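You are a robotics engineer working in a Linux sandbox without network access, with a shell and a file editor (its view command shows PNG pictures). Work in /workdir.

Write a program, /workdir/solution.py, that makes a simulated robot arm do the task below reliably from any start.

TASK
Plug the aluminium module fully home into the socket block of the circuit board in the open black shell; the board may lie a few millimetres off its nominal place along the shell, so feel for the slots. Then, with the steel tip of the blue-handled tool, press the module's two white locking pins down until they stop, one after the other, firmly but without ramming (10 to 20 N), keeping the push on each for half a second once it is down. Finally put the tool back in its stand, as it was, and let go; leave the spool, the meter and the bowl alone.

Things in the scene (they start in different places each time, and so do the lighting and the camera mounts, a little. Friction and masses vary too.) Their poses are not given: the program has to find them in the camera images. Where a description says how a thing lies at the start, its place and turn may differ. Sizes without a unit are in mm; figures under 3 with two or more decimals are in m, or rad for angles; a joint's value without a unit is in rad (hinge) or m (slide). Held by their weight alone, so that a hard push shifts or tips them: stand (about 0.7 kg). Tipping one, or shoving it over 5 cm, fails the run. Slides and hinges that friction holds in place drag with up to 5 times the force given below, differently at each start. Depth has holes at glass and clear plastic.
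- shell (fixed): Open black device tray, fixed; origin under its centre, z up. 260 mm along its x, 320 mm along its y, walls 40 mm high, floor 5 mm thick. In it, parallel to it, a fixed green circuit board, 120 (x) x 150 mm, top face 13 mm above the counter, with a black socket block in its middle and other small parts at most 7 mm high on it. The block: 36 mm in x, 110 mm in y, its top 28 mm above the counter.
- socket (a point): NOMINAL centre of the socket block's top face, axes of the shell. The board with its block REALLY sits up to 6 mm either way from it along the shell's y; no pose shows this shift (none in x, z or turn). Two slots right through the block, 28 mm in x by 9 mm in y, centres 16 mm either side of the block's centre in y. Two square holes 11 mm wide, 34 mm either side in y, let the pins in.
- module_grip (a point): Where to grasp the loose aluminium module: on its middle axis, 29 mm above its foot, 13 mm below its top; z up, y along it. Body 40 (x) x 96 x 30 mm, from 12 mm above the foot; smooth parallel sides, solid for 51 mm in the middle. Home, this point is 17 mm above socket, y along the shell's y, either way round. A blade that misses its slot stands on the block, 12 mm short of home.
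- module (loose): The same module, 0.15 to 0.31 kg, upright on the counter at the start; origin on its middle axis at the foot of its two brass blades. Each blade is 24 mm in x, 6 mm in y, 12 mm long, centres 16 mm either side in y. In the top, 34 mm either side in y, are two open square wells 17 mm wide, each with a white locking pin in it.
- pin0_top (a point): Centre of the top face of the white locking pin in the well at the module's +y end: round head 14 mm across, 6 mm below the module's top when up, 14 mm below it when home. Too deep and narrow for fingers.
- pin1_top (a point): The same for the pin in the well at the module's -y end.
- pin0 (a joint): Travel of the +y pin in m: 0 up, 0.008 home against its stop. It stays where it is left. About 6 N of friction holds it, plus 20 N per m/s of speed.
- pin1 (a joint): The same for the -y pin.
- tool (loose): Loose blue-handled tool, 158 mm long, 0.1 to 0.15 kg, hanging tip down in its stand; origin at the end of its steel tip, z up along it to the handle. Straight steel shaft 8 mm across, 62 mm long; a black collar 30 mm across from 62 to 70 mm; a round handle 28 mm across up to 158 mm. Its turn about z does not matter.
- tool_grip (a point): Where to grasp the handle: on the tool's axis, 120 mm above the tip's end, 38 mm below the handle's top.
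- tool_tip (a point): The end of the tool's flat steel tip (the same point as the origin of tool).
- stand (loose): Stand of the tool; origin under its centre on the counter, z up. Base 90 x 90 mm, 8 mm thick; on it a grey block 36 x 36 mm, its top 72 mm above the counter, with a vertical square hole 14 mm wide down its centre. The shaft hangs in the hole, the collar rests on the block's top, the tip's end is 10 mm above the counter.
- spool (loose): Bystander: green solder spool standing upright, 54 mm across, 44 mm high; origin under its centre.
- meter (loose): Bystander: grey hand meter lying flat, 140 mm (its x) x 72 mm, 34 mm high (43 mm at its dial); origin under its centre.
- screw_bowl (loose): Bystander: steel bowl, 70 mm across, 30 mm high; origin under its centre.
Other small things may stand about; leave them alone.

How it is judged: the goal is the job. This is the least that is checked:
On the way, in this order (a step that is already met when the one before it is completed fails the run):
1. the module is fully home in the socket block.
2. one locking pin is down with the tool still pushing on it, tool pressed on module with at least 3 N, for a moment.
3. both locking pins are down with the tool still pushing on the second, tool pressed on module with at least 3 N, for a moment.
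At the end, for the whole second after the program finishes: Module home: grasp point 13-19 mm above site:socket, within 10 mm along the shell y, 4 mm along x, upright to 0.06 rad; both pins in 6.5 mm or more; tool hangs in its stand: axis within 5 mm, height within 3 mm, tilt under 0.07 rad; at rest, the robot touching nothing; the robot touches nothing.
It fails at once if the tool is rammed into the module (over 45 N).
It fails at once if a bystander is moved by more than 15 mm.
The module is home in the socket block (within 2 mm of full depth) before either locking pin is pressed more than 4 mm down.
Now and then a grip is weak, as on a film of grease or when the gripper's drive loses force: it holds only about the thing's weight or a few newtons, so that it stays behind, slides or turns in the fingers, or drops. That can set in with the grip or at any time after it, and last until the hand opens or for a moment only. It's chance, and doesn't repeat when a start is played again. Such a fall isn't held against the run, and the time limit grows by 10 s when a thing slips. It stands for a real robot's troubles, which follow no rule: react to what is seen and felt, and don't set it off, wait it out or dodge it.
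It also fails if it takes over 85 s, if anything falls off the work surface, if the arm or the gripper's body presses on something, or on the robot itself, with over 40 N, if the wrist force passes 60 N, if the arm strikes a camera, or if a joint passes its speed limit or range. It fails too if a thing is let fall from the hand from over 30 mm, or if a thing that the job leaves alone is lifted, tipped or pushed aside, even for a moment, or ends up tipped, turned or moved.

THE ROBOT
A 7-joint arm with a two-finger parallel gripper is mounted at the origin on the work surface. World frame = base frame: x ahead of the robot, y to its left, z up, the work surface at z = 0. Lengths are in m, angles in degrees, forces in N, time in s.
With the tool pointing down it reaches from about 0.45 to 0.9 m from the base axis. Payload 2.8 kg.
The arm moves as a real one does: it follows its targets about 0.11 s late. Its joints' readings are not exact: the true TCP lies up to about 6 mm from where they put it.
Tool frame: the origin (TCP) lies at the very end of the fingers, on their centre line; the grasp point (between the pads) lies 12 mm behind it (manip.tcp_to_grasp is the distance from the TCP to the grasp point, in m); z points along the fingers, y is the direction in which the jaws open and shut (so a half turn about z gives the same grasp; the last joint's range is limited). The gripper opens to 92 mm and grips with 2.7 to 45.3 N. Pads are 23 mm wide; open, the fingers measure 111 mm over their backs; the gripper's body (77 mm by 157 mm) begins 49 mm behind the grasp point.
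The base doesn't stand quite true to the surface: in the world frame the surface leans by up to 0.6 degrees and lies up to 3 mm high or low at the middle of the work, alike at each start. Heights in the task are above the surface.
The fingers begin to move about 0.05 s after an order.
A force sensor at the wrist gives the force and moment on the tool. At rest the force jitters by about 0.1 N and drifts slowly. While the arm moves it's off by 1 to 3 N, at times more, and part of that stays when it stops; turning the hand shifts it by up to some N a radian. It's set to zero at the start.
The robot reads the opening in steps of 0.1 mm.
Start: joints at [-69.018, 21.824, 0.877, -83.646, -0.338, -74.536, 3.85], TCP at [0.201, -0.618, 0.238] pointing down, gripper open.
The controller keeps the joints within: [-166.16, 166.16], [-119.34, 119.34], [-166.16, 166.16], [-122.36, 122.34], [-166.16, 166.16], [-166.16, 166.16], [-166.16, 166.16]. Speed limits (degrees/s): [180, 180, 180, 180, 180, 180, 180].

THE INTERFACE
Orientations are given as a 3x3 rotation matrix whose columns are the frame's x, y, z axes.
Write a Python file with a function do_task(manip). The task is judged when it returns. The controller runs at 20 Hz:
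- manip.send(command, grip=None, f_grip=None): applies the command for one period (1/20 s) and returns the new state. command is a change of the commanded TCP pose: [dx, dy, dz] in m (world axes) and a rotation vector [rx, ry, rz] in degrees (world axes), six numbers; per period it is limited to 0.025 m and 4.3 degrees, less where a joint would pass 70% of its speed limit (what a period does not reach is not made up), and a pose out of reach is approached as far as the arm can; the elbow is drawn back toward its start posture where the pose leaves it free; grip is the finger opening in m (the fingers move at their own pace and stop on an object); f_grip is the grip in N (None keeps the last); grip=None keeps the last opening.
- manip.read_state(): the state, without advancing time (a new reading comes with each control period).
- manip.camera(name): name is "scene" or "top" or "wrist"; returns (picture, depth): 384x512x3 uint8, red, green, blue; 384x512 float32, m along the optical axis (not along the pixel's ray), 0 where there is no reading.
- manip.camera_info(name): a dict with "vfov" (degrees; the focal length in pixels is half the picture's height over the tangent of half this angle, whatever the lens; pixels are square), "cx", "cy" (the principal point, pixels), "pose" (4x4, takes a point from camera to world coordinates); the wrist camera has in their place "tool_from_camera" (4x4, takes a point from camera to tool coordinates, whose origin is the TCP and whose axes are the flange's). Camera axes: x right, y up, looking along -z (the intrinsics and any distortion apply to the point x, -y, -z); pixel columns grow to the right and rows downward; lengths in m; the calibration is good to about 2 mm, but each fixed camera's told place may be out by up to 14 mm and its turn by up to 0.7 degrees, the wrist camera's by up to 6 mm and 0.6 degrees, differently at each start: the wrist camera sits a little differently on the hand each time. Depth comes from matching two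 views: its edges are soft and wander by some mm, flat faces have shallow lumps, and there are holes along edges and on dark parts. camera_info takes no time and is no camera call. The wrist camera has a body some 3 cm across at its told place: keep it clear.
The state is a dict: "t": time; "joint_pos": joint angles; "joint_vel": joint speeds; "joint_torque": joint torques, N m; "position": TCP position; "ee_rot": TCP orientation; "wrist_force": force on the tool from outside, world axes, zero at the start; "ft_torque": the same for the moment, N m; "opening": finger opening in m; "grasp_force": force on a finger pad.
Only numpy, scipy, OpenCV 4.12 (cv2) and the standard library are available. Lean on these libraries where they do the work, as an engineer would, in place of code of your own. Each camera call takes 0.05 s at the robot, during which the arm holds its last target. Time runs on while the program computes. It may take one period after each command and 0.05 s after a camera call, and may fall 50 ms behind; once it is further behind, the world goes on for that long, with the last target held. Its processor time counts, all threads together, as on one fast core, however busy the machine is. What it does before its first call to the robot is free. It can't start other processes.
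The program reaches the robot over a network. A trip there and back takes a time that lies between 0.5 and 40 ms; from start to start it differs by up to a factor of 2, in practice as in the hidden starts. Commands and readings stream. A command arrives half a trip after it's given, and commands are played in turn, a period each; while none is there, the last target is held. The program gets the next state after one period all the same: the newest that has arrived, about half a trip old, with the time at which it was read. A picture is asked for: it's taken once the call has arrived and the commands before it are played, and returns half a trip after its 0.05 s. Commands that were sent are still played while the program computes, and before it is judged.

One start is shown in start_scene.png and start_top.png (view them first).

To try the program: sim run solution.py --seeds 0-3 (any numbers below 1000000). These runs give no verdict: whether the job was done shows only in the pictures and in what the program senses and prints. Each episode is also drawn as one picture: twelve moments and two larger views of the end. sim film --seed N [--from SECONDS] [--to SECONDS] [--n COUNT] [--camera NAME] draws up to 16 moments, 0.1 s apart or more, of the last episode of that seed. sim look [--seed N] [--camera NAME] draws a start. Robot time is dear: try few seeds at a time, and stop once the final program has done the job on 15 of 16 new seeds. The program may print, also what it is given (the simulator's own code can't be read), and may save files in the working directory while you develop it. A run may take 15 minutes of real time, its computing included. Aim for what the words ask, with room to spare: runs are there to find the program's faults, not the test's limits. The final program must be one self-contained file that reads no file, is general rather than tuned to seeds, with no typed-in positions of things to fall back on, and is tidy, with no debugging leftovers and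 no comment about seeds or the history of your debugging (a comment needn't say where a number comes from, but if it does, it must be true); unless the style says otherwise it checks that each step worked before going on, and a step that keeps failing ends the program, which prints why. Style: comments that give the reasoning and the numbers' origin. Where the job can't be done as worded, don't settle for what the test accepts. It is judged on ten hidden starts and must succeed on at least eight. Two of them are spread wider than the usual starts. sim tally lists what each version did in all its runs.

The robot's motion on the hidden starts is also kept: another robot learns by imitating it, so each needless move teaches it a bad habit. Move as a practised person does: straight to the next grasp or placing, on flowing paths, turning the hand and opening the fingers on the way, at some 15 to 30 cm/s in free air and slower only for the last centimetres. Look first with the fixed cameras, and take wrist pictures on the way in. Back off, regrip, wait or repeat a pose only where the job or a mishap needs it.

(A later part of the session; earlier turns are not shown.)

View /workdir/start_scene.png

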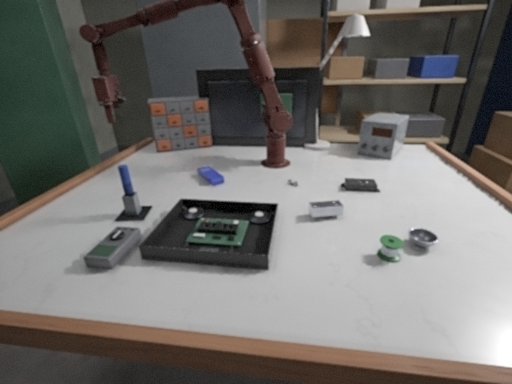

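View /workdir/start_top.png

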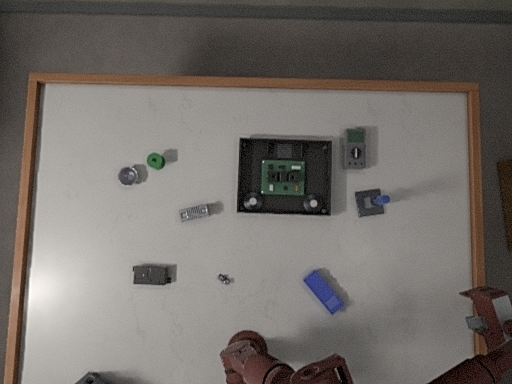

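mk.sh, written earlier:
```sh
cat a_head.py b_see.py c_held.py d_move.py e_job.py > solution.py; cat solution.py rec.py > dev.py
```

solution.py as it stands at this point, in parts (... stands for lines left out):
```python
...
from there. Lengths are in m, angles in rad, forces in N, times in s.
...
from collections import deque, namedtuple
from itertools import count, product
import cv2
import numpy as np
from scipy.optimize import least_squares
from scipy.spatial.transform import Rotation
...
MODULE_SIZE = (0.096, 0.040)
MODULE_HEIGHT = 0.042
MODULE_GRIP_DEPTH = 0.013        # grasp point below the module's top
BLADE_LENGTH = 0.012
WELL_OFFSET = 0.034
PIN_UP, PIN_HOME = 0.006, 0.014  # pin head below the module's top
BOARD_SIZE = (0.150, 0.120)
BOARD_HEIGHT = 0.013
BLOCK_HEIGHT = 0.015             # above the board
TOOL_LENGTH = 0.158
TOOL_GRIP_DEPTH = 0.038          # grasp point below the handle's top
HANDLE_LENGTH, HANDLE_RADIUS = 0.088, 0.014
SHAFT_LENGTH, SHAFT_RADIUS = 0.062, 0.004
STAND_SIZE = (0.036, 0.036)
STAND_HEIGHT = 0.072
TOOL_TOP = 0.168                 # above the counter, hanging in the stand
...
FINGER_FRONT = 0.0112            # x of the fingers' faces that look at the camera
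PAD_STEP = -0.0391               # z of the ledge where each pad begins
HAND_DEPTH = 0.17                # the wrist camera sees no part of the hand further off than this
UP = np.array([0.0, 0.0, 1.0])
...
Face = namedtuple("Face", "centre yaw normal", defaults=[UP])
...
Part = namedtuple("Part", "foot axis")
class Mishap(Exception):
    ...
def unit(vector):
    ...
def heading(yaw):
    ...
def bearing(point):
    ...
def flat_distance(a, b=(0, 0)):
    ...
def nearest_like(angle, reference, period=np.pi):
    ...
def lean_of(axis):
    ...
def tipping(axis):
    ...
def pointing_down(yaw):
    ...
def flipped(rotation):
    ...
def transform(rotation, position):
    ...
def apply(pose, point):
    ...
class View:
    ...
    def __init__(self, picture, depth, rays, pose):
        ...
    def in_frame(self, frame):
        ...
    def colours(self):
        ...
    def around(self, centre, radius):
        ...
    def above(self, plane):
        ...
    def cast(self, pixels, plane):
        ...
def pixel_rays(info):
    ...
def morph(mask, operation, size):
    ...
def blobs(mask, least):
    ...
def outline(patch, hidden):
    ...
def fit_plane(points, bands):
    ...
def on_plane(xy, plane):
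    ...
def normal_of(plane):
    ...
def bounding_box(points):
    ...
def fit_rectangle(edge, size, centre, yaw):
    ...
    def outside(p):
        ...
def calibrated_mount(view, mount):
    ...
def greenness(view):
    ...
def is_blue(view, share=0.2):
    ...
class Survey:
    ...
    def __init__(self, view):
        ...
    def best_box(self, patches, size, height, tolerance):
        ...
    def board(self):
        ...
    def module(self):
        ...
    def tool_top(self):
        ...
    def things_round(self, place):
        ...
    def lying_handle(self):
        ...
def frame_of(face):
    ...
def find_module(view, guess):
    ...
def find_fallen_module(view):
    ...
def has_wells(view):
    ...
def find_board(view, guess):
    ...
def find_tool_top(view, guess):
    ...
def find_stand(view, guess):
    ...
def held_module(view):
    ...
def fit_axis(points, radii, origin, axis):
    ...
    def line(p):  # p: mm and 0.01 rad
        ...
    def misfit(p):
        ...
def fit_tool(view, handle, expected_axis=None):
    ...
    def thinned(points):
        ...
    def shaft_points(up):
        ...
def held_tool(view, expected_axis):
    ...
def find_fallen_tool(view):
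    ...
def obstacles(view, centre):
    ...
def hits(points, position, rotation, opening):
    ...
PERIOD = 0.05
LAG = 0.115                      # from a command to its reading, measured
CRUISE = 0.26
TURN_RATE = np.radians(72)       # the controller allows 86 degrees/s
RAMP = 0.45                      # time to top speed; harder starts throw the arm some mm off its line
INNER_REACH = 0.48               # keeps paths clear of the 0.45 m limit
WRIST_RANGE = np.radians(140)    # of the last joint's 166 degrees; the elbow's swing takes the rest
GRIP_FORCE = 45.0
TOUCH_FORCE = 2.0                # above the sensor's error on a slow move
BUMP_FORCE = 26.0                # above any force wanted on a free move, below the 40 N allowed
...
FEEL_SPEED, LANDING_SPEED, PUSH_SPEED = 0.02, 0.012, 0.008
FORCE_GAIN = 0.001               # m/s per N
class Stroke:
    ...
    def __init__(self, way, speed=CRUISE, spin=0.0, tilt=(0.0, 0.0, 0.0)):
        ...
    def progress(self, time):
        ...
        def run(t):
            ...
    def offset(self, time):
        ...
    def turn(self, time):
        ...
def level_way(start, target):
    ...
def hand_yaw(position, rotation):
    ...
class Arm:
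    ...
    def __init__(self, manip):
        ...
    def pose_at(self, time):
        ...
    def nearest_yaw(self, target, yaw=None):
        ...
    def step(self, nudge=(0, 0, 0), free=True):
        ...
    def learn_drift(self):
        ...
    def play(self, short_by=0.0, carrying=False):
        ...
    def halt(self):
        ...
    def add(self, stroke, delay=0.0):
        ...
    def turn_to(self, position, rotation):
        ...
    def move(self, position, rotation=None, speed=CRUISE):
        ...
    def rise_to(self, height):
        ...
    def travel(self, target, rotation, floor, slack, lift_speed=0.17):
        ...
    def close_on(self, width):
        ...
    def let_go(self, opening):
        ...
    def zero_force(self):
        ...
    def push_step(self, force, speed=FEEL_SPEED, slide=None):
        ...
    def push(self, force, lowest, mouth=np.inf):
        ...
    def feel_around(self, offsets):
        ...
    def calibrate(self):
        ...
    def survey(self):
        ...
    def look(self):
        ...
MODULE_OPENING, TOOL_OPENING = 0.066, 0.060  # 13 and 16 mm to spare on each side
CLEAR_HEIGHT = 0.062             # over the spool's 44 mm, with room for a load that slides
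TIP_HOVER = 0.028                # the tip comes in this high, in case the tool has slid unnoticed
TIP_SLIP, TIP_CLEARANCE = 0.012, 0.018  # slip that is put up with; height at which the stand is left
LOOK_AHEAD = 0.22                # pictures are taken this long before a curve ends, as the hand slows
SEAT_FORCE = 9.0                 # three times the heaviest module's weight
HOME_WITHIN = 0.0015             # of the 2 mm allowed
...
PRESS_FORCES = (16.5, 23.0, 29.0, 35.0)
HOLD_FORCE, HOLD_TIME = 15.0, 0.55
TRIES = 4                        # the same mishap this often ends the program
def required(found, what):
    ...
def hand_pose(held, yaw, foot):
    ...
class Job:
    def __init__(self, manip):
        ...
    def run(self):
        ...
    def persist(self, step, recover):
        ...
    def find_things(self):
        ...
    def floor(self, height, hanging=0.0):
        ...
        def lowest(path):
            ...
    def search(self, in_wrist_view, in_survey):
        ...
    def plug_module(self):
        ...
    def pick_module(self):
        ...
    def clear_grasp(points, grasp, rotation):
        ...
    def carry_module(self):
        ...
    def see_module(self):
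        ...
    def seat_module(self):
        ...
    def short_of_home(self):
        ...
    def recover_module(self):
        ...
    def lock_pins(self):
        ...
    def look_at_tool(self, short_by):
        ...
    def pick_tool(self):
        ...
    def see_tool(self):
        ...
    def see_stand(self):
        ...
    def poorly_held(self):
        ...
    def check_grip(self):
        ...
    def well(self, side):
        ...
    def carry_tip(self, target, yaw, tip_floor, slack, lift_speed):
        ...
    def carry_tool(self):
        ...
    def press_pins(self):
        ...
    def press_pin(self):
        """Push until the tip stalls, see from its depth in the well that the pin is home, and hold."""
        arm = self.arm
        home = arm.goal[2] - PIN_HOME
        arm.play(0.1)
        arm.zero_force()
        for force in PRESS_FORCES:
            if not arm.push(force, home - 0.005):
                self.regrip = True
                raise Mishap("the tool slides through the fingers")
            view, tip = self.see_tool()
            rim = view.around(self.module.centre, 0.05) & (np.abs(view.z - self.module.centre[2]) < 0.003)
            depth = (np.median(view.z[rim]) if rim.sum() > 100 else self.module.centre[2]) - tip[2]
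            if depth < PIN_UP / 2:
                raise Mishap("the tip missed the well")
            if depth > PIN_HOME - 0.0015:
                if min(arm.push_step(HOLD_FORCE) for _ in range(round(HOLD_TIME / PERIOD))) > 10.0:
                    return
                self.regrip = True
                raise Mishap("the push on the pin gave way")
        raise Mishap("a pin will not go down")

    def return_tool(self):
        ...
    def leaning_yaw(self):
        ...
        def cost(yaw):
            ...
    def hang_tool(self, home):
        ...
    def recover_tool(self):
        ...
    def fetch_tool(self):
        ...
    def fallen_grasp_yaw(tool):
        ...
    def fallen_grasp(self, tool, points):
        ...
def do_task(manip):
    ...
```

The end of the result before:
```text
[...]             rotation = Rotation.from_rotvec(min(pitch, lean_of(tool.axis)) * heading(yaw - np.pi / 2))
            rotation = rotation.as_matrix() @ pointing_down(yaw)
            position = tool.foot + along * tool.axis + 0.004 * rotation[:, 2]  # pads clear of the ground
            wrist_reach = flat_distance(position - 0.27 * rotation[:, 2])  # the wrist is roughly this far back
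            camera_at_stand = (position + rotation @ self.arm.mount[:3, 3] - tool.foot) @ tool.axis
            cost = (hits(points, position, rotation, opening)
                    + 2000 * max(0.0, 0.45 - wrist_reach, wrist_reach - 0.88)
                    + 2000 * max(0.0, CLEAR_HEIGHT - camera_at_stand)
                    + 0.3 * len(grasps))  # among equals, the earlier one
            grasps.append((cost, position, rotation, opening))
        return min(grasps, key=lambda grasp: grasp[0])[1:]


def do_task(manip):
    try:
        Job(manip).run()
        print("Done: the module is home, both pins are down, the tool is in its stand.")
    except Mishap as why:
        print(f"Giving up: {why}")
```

```bash
cd /workdir && sed -n 1,125p e_job.py; sed -n 1,30p a_head.py
```

```text
# ---------------------------------------------------------------- the job

MODULE_OPENING, TOOL_OPENING = 0.066, 0.060  # 13 and 16 mm to spare on each side
CLEAR_HEIGHT = 0.062             # over the spool's 44 mm, with room for a load that slides
TIP_HOVER = 0.028                # the tip comes in this high, in case the tool has slid unnoticed
TIP_SLIP, TIP_CLEARANCE = 0.012, 0.018  # slip that is put up with; height at which the stand is left
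LOOK_AHEAD = 0.22                # pictures are taken this long before a curve ends, as the hand slows
SEAT_FORCE = 9.0                 # three times the heaviest module's weight
HOME_WITHIN = 0.0015             # of the 2 mm allowed
# The first force keeps the push within 10 to 20 N and beats the pins' drag, measured at up to 12 N.
# More is used only on a pin that it does not move, and stays below the 45 N that count as ramming.
PRESS_FORCES = (16.5, 23.0, 29.0, 35.0)
HOLD_FORCE, HOLD_TIME = 15.0, 0.55
TRIES = 4                        # the same mishap this often ends the program


def required(found, what):
    if found is None:
        raise Mishap(f"cannot see {what}")
    return found


def hand_pose(held, yaw, foot):
    """TCP position and rotation that stand the held thing upright with its foot at `foot`."""
    hand = flipped(pointing_down(yaw))
    if lean_of(held.axis) > 0.025:  # less is within the camera's and the counter's own tilt
        hand = tipping(hand @ held.axis).T @ hand
    return foot - hand @ held.foot, flipped(hand)


class Job:
    def __init__(self, manip):
        self.arm = Arm(manip)
        self.pad_depth = manip.tcp_to_grasp
        self.board = self.module = None      # Face
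        self.tool_top = self.hole = None     # points over the stand
        self.held = None                     # Part, in the hand's frame
        self.as_gripped = None               # the tool's Part when it was taken
        self.round_stand = None              # points of other things, from the stand's foot
        self.pins_up = [-1, 1]               # sides of the module, along its heading
        self.regrip = False                  # the tool has to go back to its stand for a new grip

    def run(self):
        self.arm.calibrate()
        self.persist(self.find_things, lambda: None)
        self.persist(self.plug_module, self.recover_module)
        self.persist(self.lock_pins, self.recover_tool)

    def persist(self, step, recover):
        """Do a step; after a mishap stop, put things right and take the step up again."""
        reasons = []
        while True:
            try:
                if reasons:
                    self.arm.halt()
                    recover()
                return step()
            except Mishap as why:
                reasons.append(str(why))
                if reasons.count(str(why)) == TRIES:
                    raise
                print(f"{self.arm.state['t']:.1f} s: {why}")

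    def find_things(self):
        survey = self.arm.survey()
        self.board = required(survey.board(), "the board")
        self.module = required(survey.module(), "the module")
        self.tool_top = required(survey.tool_top(), "the tool")
        self.round_stand = survey.things_round(self.tool_top)

    def floor(self, height, hanging=0.0):
        """Lowest TCP height along a path: `height`, and over the tool where it stands in the way."""
        def lowest(path):
            in_way = flat_distance(path, self.tool_top) < 0.13  # half the hand's width and a margin
            return np.where(in_way, max(height, TOOL_TOP + 0.03 + hanging), height)
        return lowest

    def search(self, in_wrist_view, in_survey):
        """Look for a lost thing below the hand, then from higher up, then with the top camera."""
        arm = self.arm
        arm.grip = MODULE_OPENING
        for height in (0.12, 0.24):
            arm.rise_to(height)
            found = in_wrist_view(arm.look()[0])
            if found:
                return found
        place = in_survey(arm.survey())
        if place is None:
            return None
        arm.travel(np.append(place.centre[:2], 0.21), pointing_down(arm.nearest_yaw(place.centre)),
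                   self.floor(0.21), 0.01)
        arm.play()
        return in_wrist_view(arm.look()[0])

    # ---- the module

    def plug_module(self):
        if not self.arm.held_width:
            self.pick_module()
        self.carry_module()
        self.seat_module()

    def pick_module(self):
        arm = self.arm
        arm.grip = MODULE_OPENING
        normal = self.module.normal if lean_of(self.module.normal) > 0.05 else UP
        over = self.module.centre + 0.045 * normal
        yaw = arm.nearest_yaw(over, self.module.yaw)
        arm.travel(over, tipping(normal) @ pointing_down(yaw), self.floor(self.module.centre[2] + 0.045), 0.01)
        arm.play(LOOK_AHEAD)
        view, _ = arm.look()
        self.module = required(find_module(view, self.module) or find_fallen_module(view), "the module")
        leans = lean_of(self.module.normal) > 0.05
        normal = self.module.normal if leans else UP
        rotation = tipping(normal) @ pointing_down(nearest_like(self.module.yaw, yaw))
        grasp = self.module.centre - (MODULE_GRIP_DEPTH + self.pad_depth) * normal
        position, arm.grip, raised = self.clear_grasp(obstacles(view, grasp), grasp, rotation)
        cramped = leans or arm.grip < MODULE_OPENING or raised
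        if cramped:
            arm.move(position + 0.035 * normal, rotation, speed=0.1)
            arm.play()
        arm.move(position, rotation, speed=0.04 if cramped else 0.12)
        arm.play()
        arm.close_on(MODULE_SIZE[1])
        self.held = Part((self.module.centre - MODULE_HEIGHT * normal - position) @ flipped(rotation), UP)
"""Plug the module into its socket, press both locking pins with the tool, put the tool back.

The top camera tells roughly where things are. Everything that needs millimetres is measured
with the wrist camera on the way in, the held thing and its target in the same picture, so that
errors of the camera's mount and of the joint readings cancel. The last millimetres are felt.
A step that goes wrong raises Mishap; the program then looks at how things stand and goes on
from there. Lengths are in m, angles in rad, forces in N, times in s.
"""
from collections import deque, namedtuple
from itertools import count, product

import cv2
import numpy as np
from scipy.optimize import least_squares
from scipy.spatial.transform import Rotation

cv2.setNumThreads(1)

# Sizes from the task description.
MODULE_SIZE = (0.096, 0.040)
MODULE_HEIGHT = 0.042
MODULE_GRIP_DEPTH = 0.013        # grasp point below the module's top
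BLADE_LENGTH = 0.012
WELL_OFFSET = 0.034
PIN_UP, PIN_HOME = 0.006, 0.014  # pin head below the module's top
BOARD_SIZE = (0.150, 0.120)
BOARD_HEIGHT = 0.013
BLOCK_HEIGHT = 0.015             # above the board
TOOL_LENGTH = 0.158
TOOL_GRIP_DEPTH = 0.038          # grasp point below the handle's top
```

```bash
cd /workdir && python3 - <<'E'
s=open('e_job.py').read()
def rep(a,b):
    global s
    assert s.count(a)==1,a
    s=s.replace(a,b)
rep('''# The first force keeps the push within 10 to 20 N and beats the pins' drag, measured at up to 12 N.
# More is used only on a pin that it does not move, and stays below the 45 N that count as ramming.
PRESS_FORCES = (16.5, 23.0, 29.0, 35.0)
''','''# The task asks for 10 to 20 N. The first force beats the pins' drag, measured at up to 12 N;
# the second is for a pin that the first does not move. A still stiffer pin is not forced.
PRESS_FORCES = (16.5, 19.5)
''')
rep('''        self.regrip = False                  # the tool has to go back to its stand for a new grip
''','''        self.regrip = False                  # the tool has to go back to its stand for a new grip
        self.stuck_pins = 0
''')
rep('''        self.persist(self.lock_pins, self.recover_tool)
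''','''        self.persist(self.lock_pins, self.recover_tool)
        if self.stuck_pins:
            raise Mishap(f"{self.stuck_pins} of the pins did not go down with the 20 N allowed; the tool is put back")
''')
rep('''        raise Mishap("a pin will not go down")
''','''        self.stuck_pins += 1
''')
open('e_job.py','w').write(s)
E
sh mk.sh; awk 'length>120' solution.py
sed 's/^PRESS_FORCES = .*/PRESS_FORCES = (3.5, 4.5)/' solution.py > stuck_test.py
sim run stuck_test.py --seeds 202
```

```text
seed 202: ran (25.44 s)
  peaks (forces smoothed over 0.04 s; joint_speed as a share of its limit): {'wrist_N': 10.89, 'joint_speed': 0.29}
  printed:
    Giving up: 2 of the pins did not go down with the 20 N allowed; the tool is put back
seed 202 drawn, picture: /workdir/pics/film_104_202.png
1 run
```

```bash
cd /workdir && rm stuck_test.py && md5sum solution.py && sim run solution.py --seeds 204-209
```

```text
8838e87103c341d59af55cb9a778dedd  solution.py
seed 204: ran (37.59 s)
  peaks (forces smoothed over 0.04 s; joint_speed as a share of its limit): {'wrist_N': 16.5, 'joint_speed': 0.31}
  printed:
    3.8 s: the grip gave way
    Done: the module is home, both pins are down, the tool is in its stand.
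seed 205: ran (37.88 s)
  peaks (forces smoothed over 0.04 s; joint_speed as a share of its limit): {'wrist_N': 16.05, 'joint_speed': 0.2}
  printed:
    3.6 s: the grip gave way
    Done: the module is home, both pins are down, the tool is in its stand.
seed 206: ran (30.52 s)
  peaks (forces smoothed over 0.04 s; joint_speed as a share of its limit): {'wrist_N': 16.39, 'joint_speed': 0.46}
  printed:
    Done: the module is home, both pins are down, the tool is in its stand.
seed 207: ran (32.91 s)
  peaks (forces smoothed over 0.04 s; joint_speed as a share of its limit): {'wrist_N': 15.78, 'joint_speed': 0.28}
  printed:
    Done: the module is home, both pins are down, the tool is in its stand.
seed 208: ran (33.14 s)
  peaks (forces smoothed over 0.04 s; joint_speed as a share of its limit): {'wrist_N': 16.66, 'joint_speed': 0.22}
  printed:
    Done: the module is home, both pins are down, the tool is in its stand.
seed 209: ran (30.34 s)
  peaks (forces smoothed over 0.04 s; joint_speed as a share of its limit): {'wrist_N': 17.15, 'joint_speed': 0.41}
  printed:
    Done: the module is home, both pins are down, the tool is in its stand.
seed 204 drawn, picture: /workdir/pics/film_110_204.png
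seed 205 drawn, picture: /workdir/pics/film_110_205.png
seed 206 drawn, picture: /workdir/pics/film_110_206.png
seed 207 drawn, picture: /workdir/pics/film_110_207.png
seed 208 drawn, picture: /workdir/pics/film_110_208.png
seed 209 drawn, picture: /workdir/pics/film_110_209.png
6 run
```

```bash
cd /workdir && sim run solution.py --seeds 210-214
```

```text
seed 210: ran (35.44 s)
  peaks (forces smoothed over 0.04 s; joint_speed as a share of its limit): {'wrist_N': 16.55, 'joint_speed': 0.17}
  printed:
    Done: the module is home, both pins are down, the tool is in its stand.
seed 211: ran (47.04 s)
  peaks (forces smoothed over 0.04 s; joint_speed as a share of its limit): {'wrist_N': 16.1, 'joint_speed': 0.15}
  printed:
    20.6 s: the tool slides through the fingers
    Done: the module is home, both pins are down, the tool is in its stand.
seed 212: ran (34.28 s)
  peaks (forces smoothed over 0.04 s; joint_speed as a share of its limit): {'wrist_N': 17.07, 'joint_speed': 0.28}
  printed:
    12.4 s: the grip gave way
    Done: the module is home, both pins are down, the tool is in its stand.
seed 213: ran (36.38 s)
  peaks (forces smoothed over 0.04 s; joint_speed as a share of its limit): {'wrist_N': 14.98, 'joint_speed': 0.26}
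  printed:
    Done: the module is home, both pins are down, the tool is in its stand.
seed 214: ran (32.41 s)
  peaks (forces smoothed over 0.04 s; joint_speed as a share of its limit): {'wrist_N': 16.53, 'joint_speed': 0.19}
  printed:
    Done: the module is home, both pins are down, the tool is in its stand.
seed 210 drawn, picture: /workdir/pics/film_115_210.png
seed 211 drawn, picture: /workdir/pics/film_115_211.png
seed 212 drawn, picture: /workdir/pics/film_115_212.png
seed 213 drawn, picture: /workdir/pics/film_115_213.png
seed 214 drawn, picture: /workdir/pics/film_115_214.png
5 run
```

```bash
cd /workdir && sim run solution.py --seeds 215-219
```

```text
seed 215: ran (30.8 s)
  peaks (forces smoothed over 0.04 s; joint_speed as a share of its limit): {'wrist_N': 16.07, 'joint_speed': 0.33}
  printed:
    Done: the module is home, both pins are down, the tool is in its stand.
seed 216: ran (34.14 s)
  peaks (forces smoothed over 0.04 s; joint_speed as a share of its limit): {'wrist_N': 14.67, 'joint_speed': 0.41}
  printed:
    Done: the module is home, both pins are down, the tool is in its stand.
seed 217: ran (34.12 s)
  peaks (forces smoothed over 0.04 s; joint_speed as a share of its limit): {'wrist_N': 15.06, 'joint_speed': 0.53}
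  printed:
    Done: the module is home, both pins are down, the tool is in its stand.
seed 218: ran (35.27 s, 0.05 s of it while the program computed)
  peaks (forces smoothed over 0.04 s; joint_speed as a share of its limit): {'wrist_N': 15.07, 'joint_speed': 0.53}
  printed:
    5.9 s: the grip gave way
    Done: the module is home, both pins are down, the tool is in its stand.
seed 219: ran (33.37 s)
  peaks (forces smoothed over 0.04 s; joint_speed as a share of its limit): {'wrist_N': 16.11, 'joint_speed': 0.52}
  printed:
    Done: the module is home, both pins are down, the tool is in its stand.
seed 215 drawn, picture: /workdir/pics/film_120_215.png
seed 216 drawn, picture: /workdir/pics/film_120_216.png
seed 217 drawn, picture: /workdir/pics/film_120_217.png
seed 218 drawn, picture: /workdir/pics/film_120_218.png
seed 219 drawn, picture: /workdir/pics/film_120_219.png
5 run
```

```bash
cd /workdir && python3 - <<'E'
import cv2,glob,numpy as np
for k,(a,b) in enumerate([(204,212),(212,220)]):
    rows=[]
    for s in range(a,b):
        f=sorted(glob.glob(f'pics/film_*_{s}.png'))[-1]
        im=cv2.imread(f)
        st=im[70:215,20:300]; en=im[450+70:450+215,920:1200]
        st=cv2.resize(st,(348,180)); en=cv2.resize(en,(348,180))
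        wr=cv2.resize(im[675:1125,0:600],(240,180)); tp=cv2.resize(im[740:1010,690:1110],(280,180))
        r=np.hstack([st,en,wr,tp]); cv2.putText(r,str(s),(4,16),0,.6,(0,255,255),2); rows.append(r)
    cv2.imwrite(f'd/fin{k}.png',np.vstack(rows))
E
sim tally | tail -25; md5sum solution.py; grep -n -i 'seed\|debug\|open(' solution.py
```

View /workdir/d/fin0.png

View /workdir/d/fin1.png

```text
versions 1-18: 82 runs
version 19, t1.py: 1 runs, on seeds 25; peak wrist force 17 N, highest fall 0 mm, largest shift of a thing to be left alone 0 mm
version 20, t2.py: 1 runs, on seeds 26; peak wrist force 17 N, highest fall 0 mm, largest shift of a thing to be left alone 0 mm
version 21, dev.py: 4 runs, on seeds 113-114,116,137; peak wrist force 18 N, highest fall 0 mm, largest shift of a thing to be left alone 0 mm
version 22, dev.py: 2 runs, on seeds 113-114; peak wrist force 18 N, highest fall 0 mm, largest shift of a thing to be left alone 0 mm
version 23, inj_27.py: 1 runs, on seeds 27; peak wrist force 17 N, highest fall 0 mm, largest shift of a thing to be left alone 0 mm
version 24, inj_28.py: 1 runs, on seeds 28; peak wrist force 30 N, highest fall 37 mm, largest shift of a thing to be left alone 0 mm
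version 25, inj_29.py: 1 runs, on seeds 29; peak wrist force 17 N, highest fall 0 mm, largest shift of a thing to be left alone 0 mm
version 26, inj_28.py: 1 runs, on seeds 28; peak wrist force 17 N, highest fall 0 mm, largest shift of a thing to be left alone 0 mm
version 27, dev.py: 5 runs, on seeds 30-34; peak wrist force 20 N, highest fall 0 mm, largest shift of a thing to be left alone 0 mm
version 28, solution.py: 4 runs, on seeds 200-203; peak wrist force 17 N, highest fall 0 mm, largest shift of a thing to be left alone 0 mm
version 29, stuck_test.py: 1 runs, on seeds 202; peak wrist force 11 N, highest fall 0 mm, largest shift of a thing to be left alone 0 mm
version 30, solution.py as it stands: 16 runs, on seeds 204-219; peak wrist force 17 N, highest fall 0 mm, largest shift of a thing to be left alone 0 mm
8838e87103c341d59af55cb9a778dedd  solution.py
```

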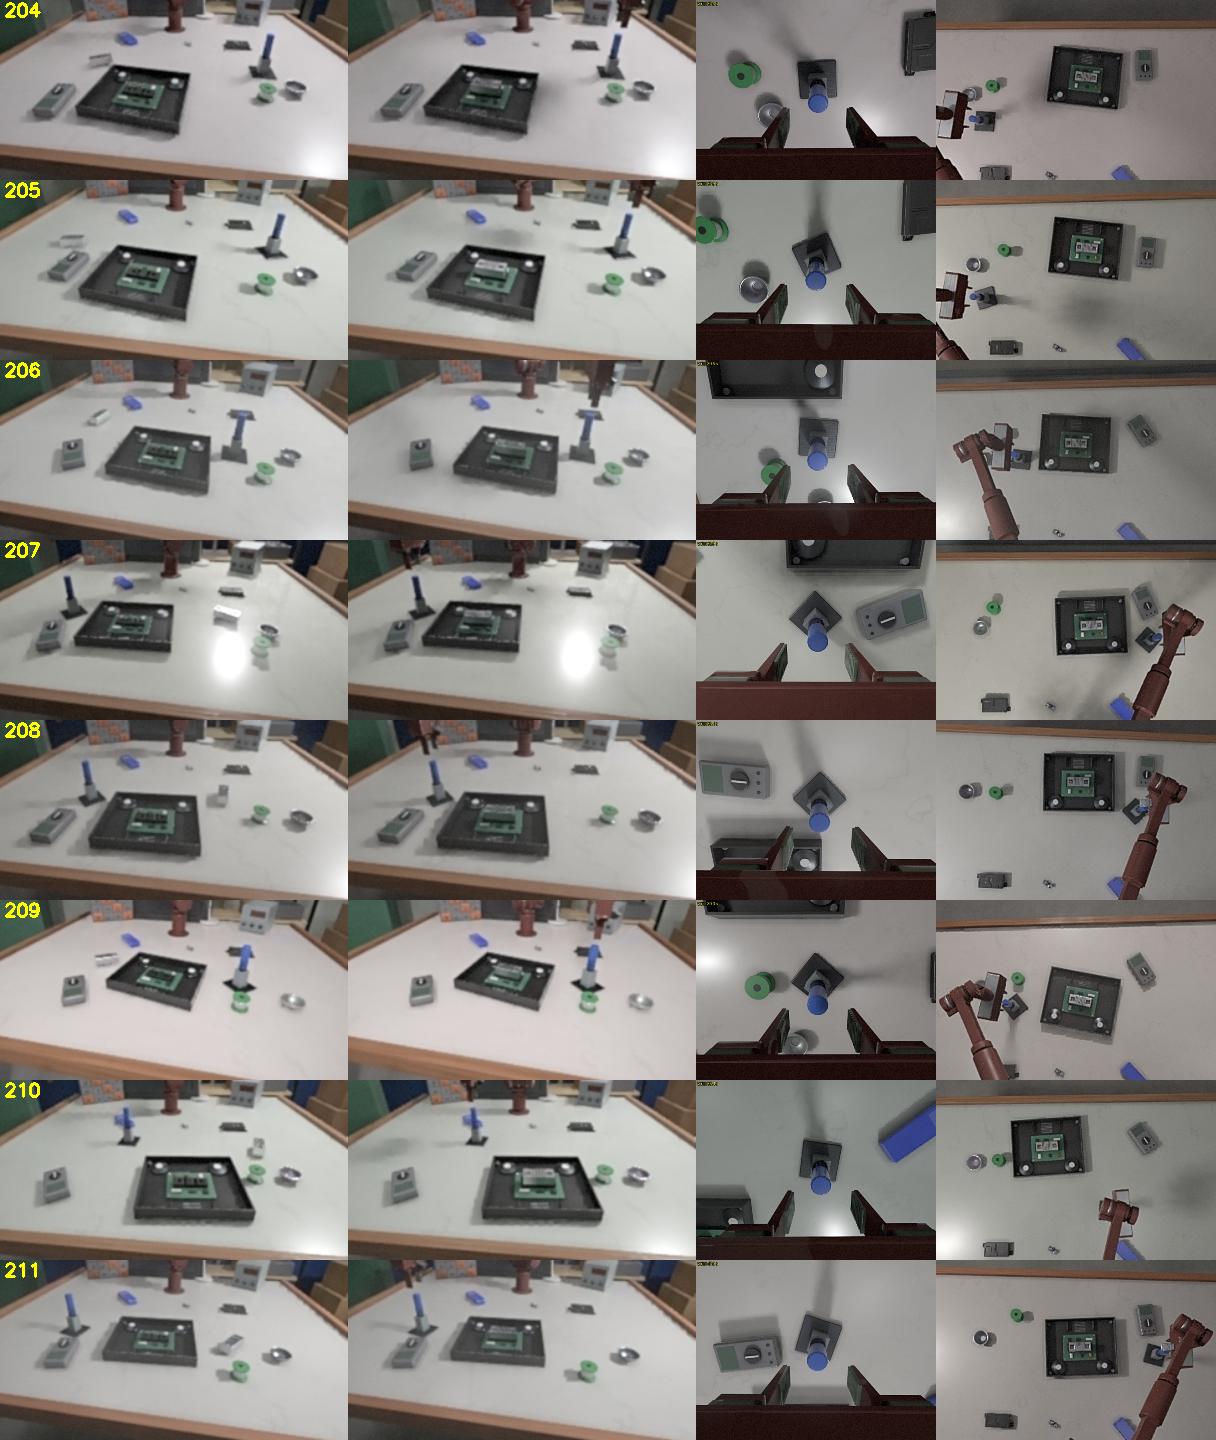

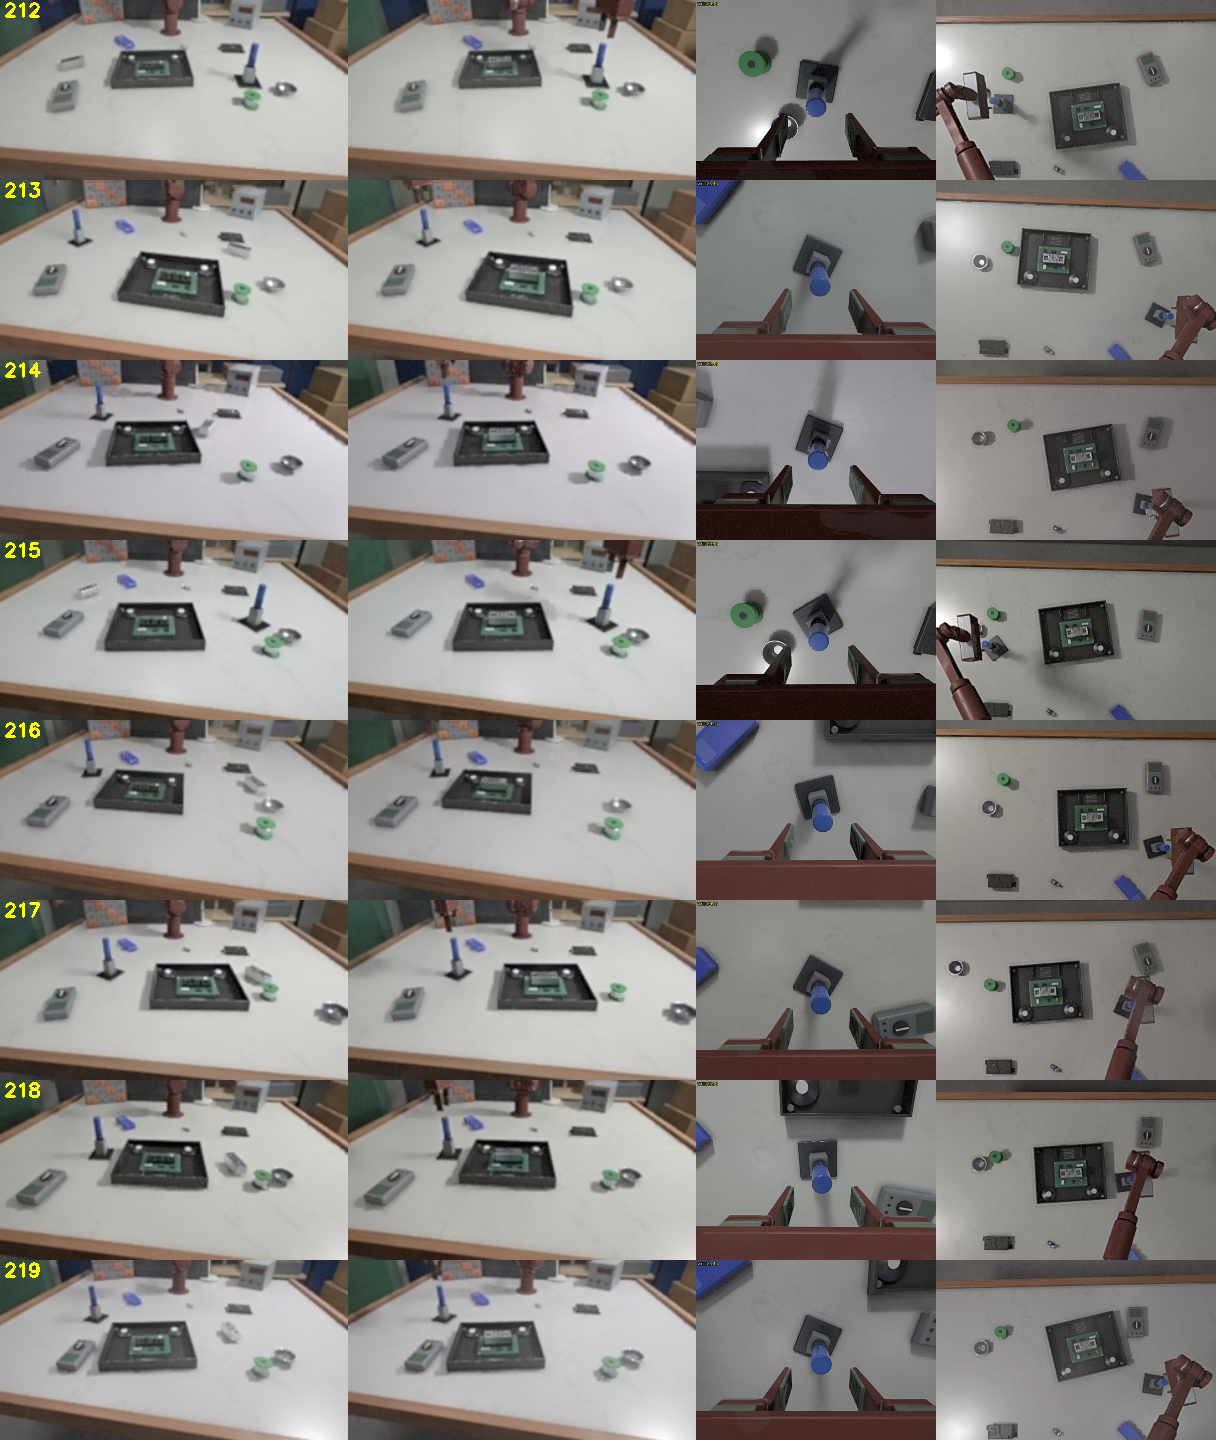

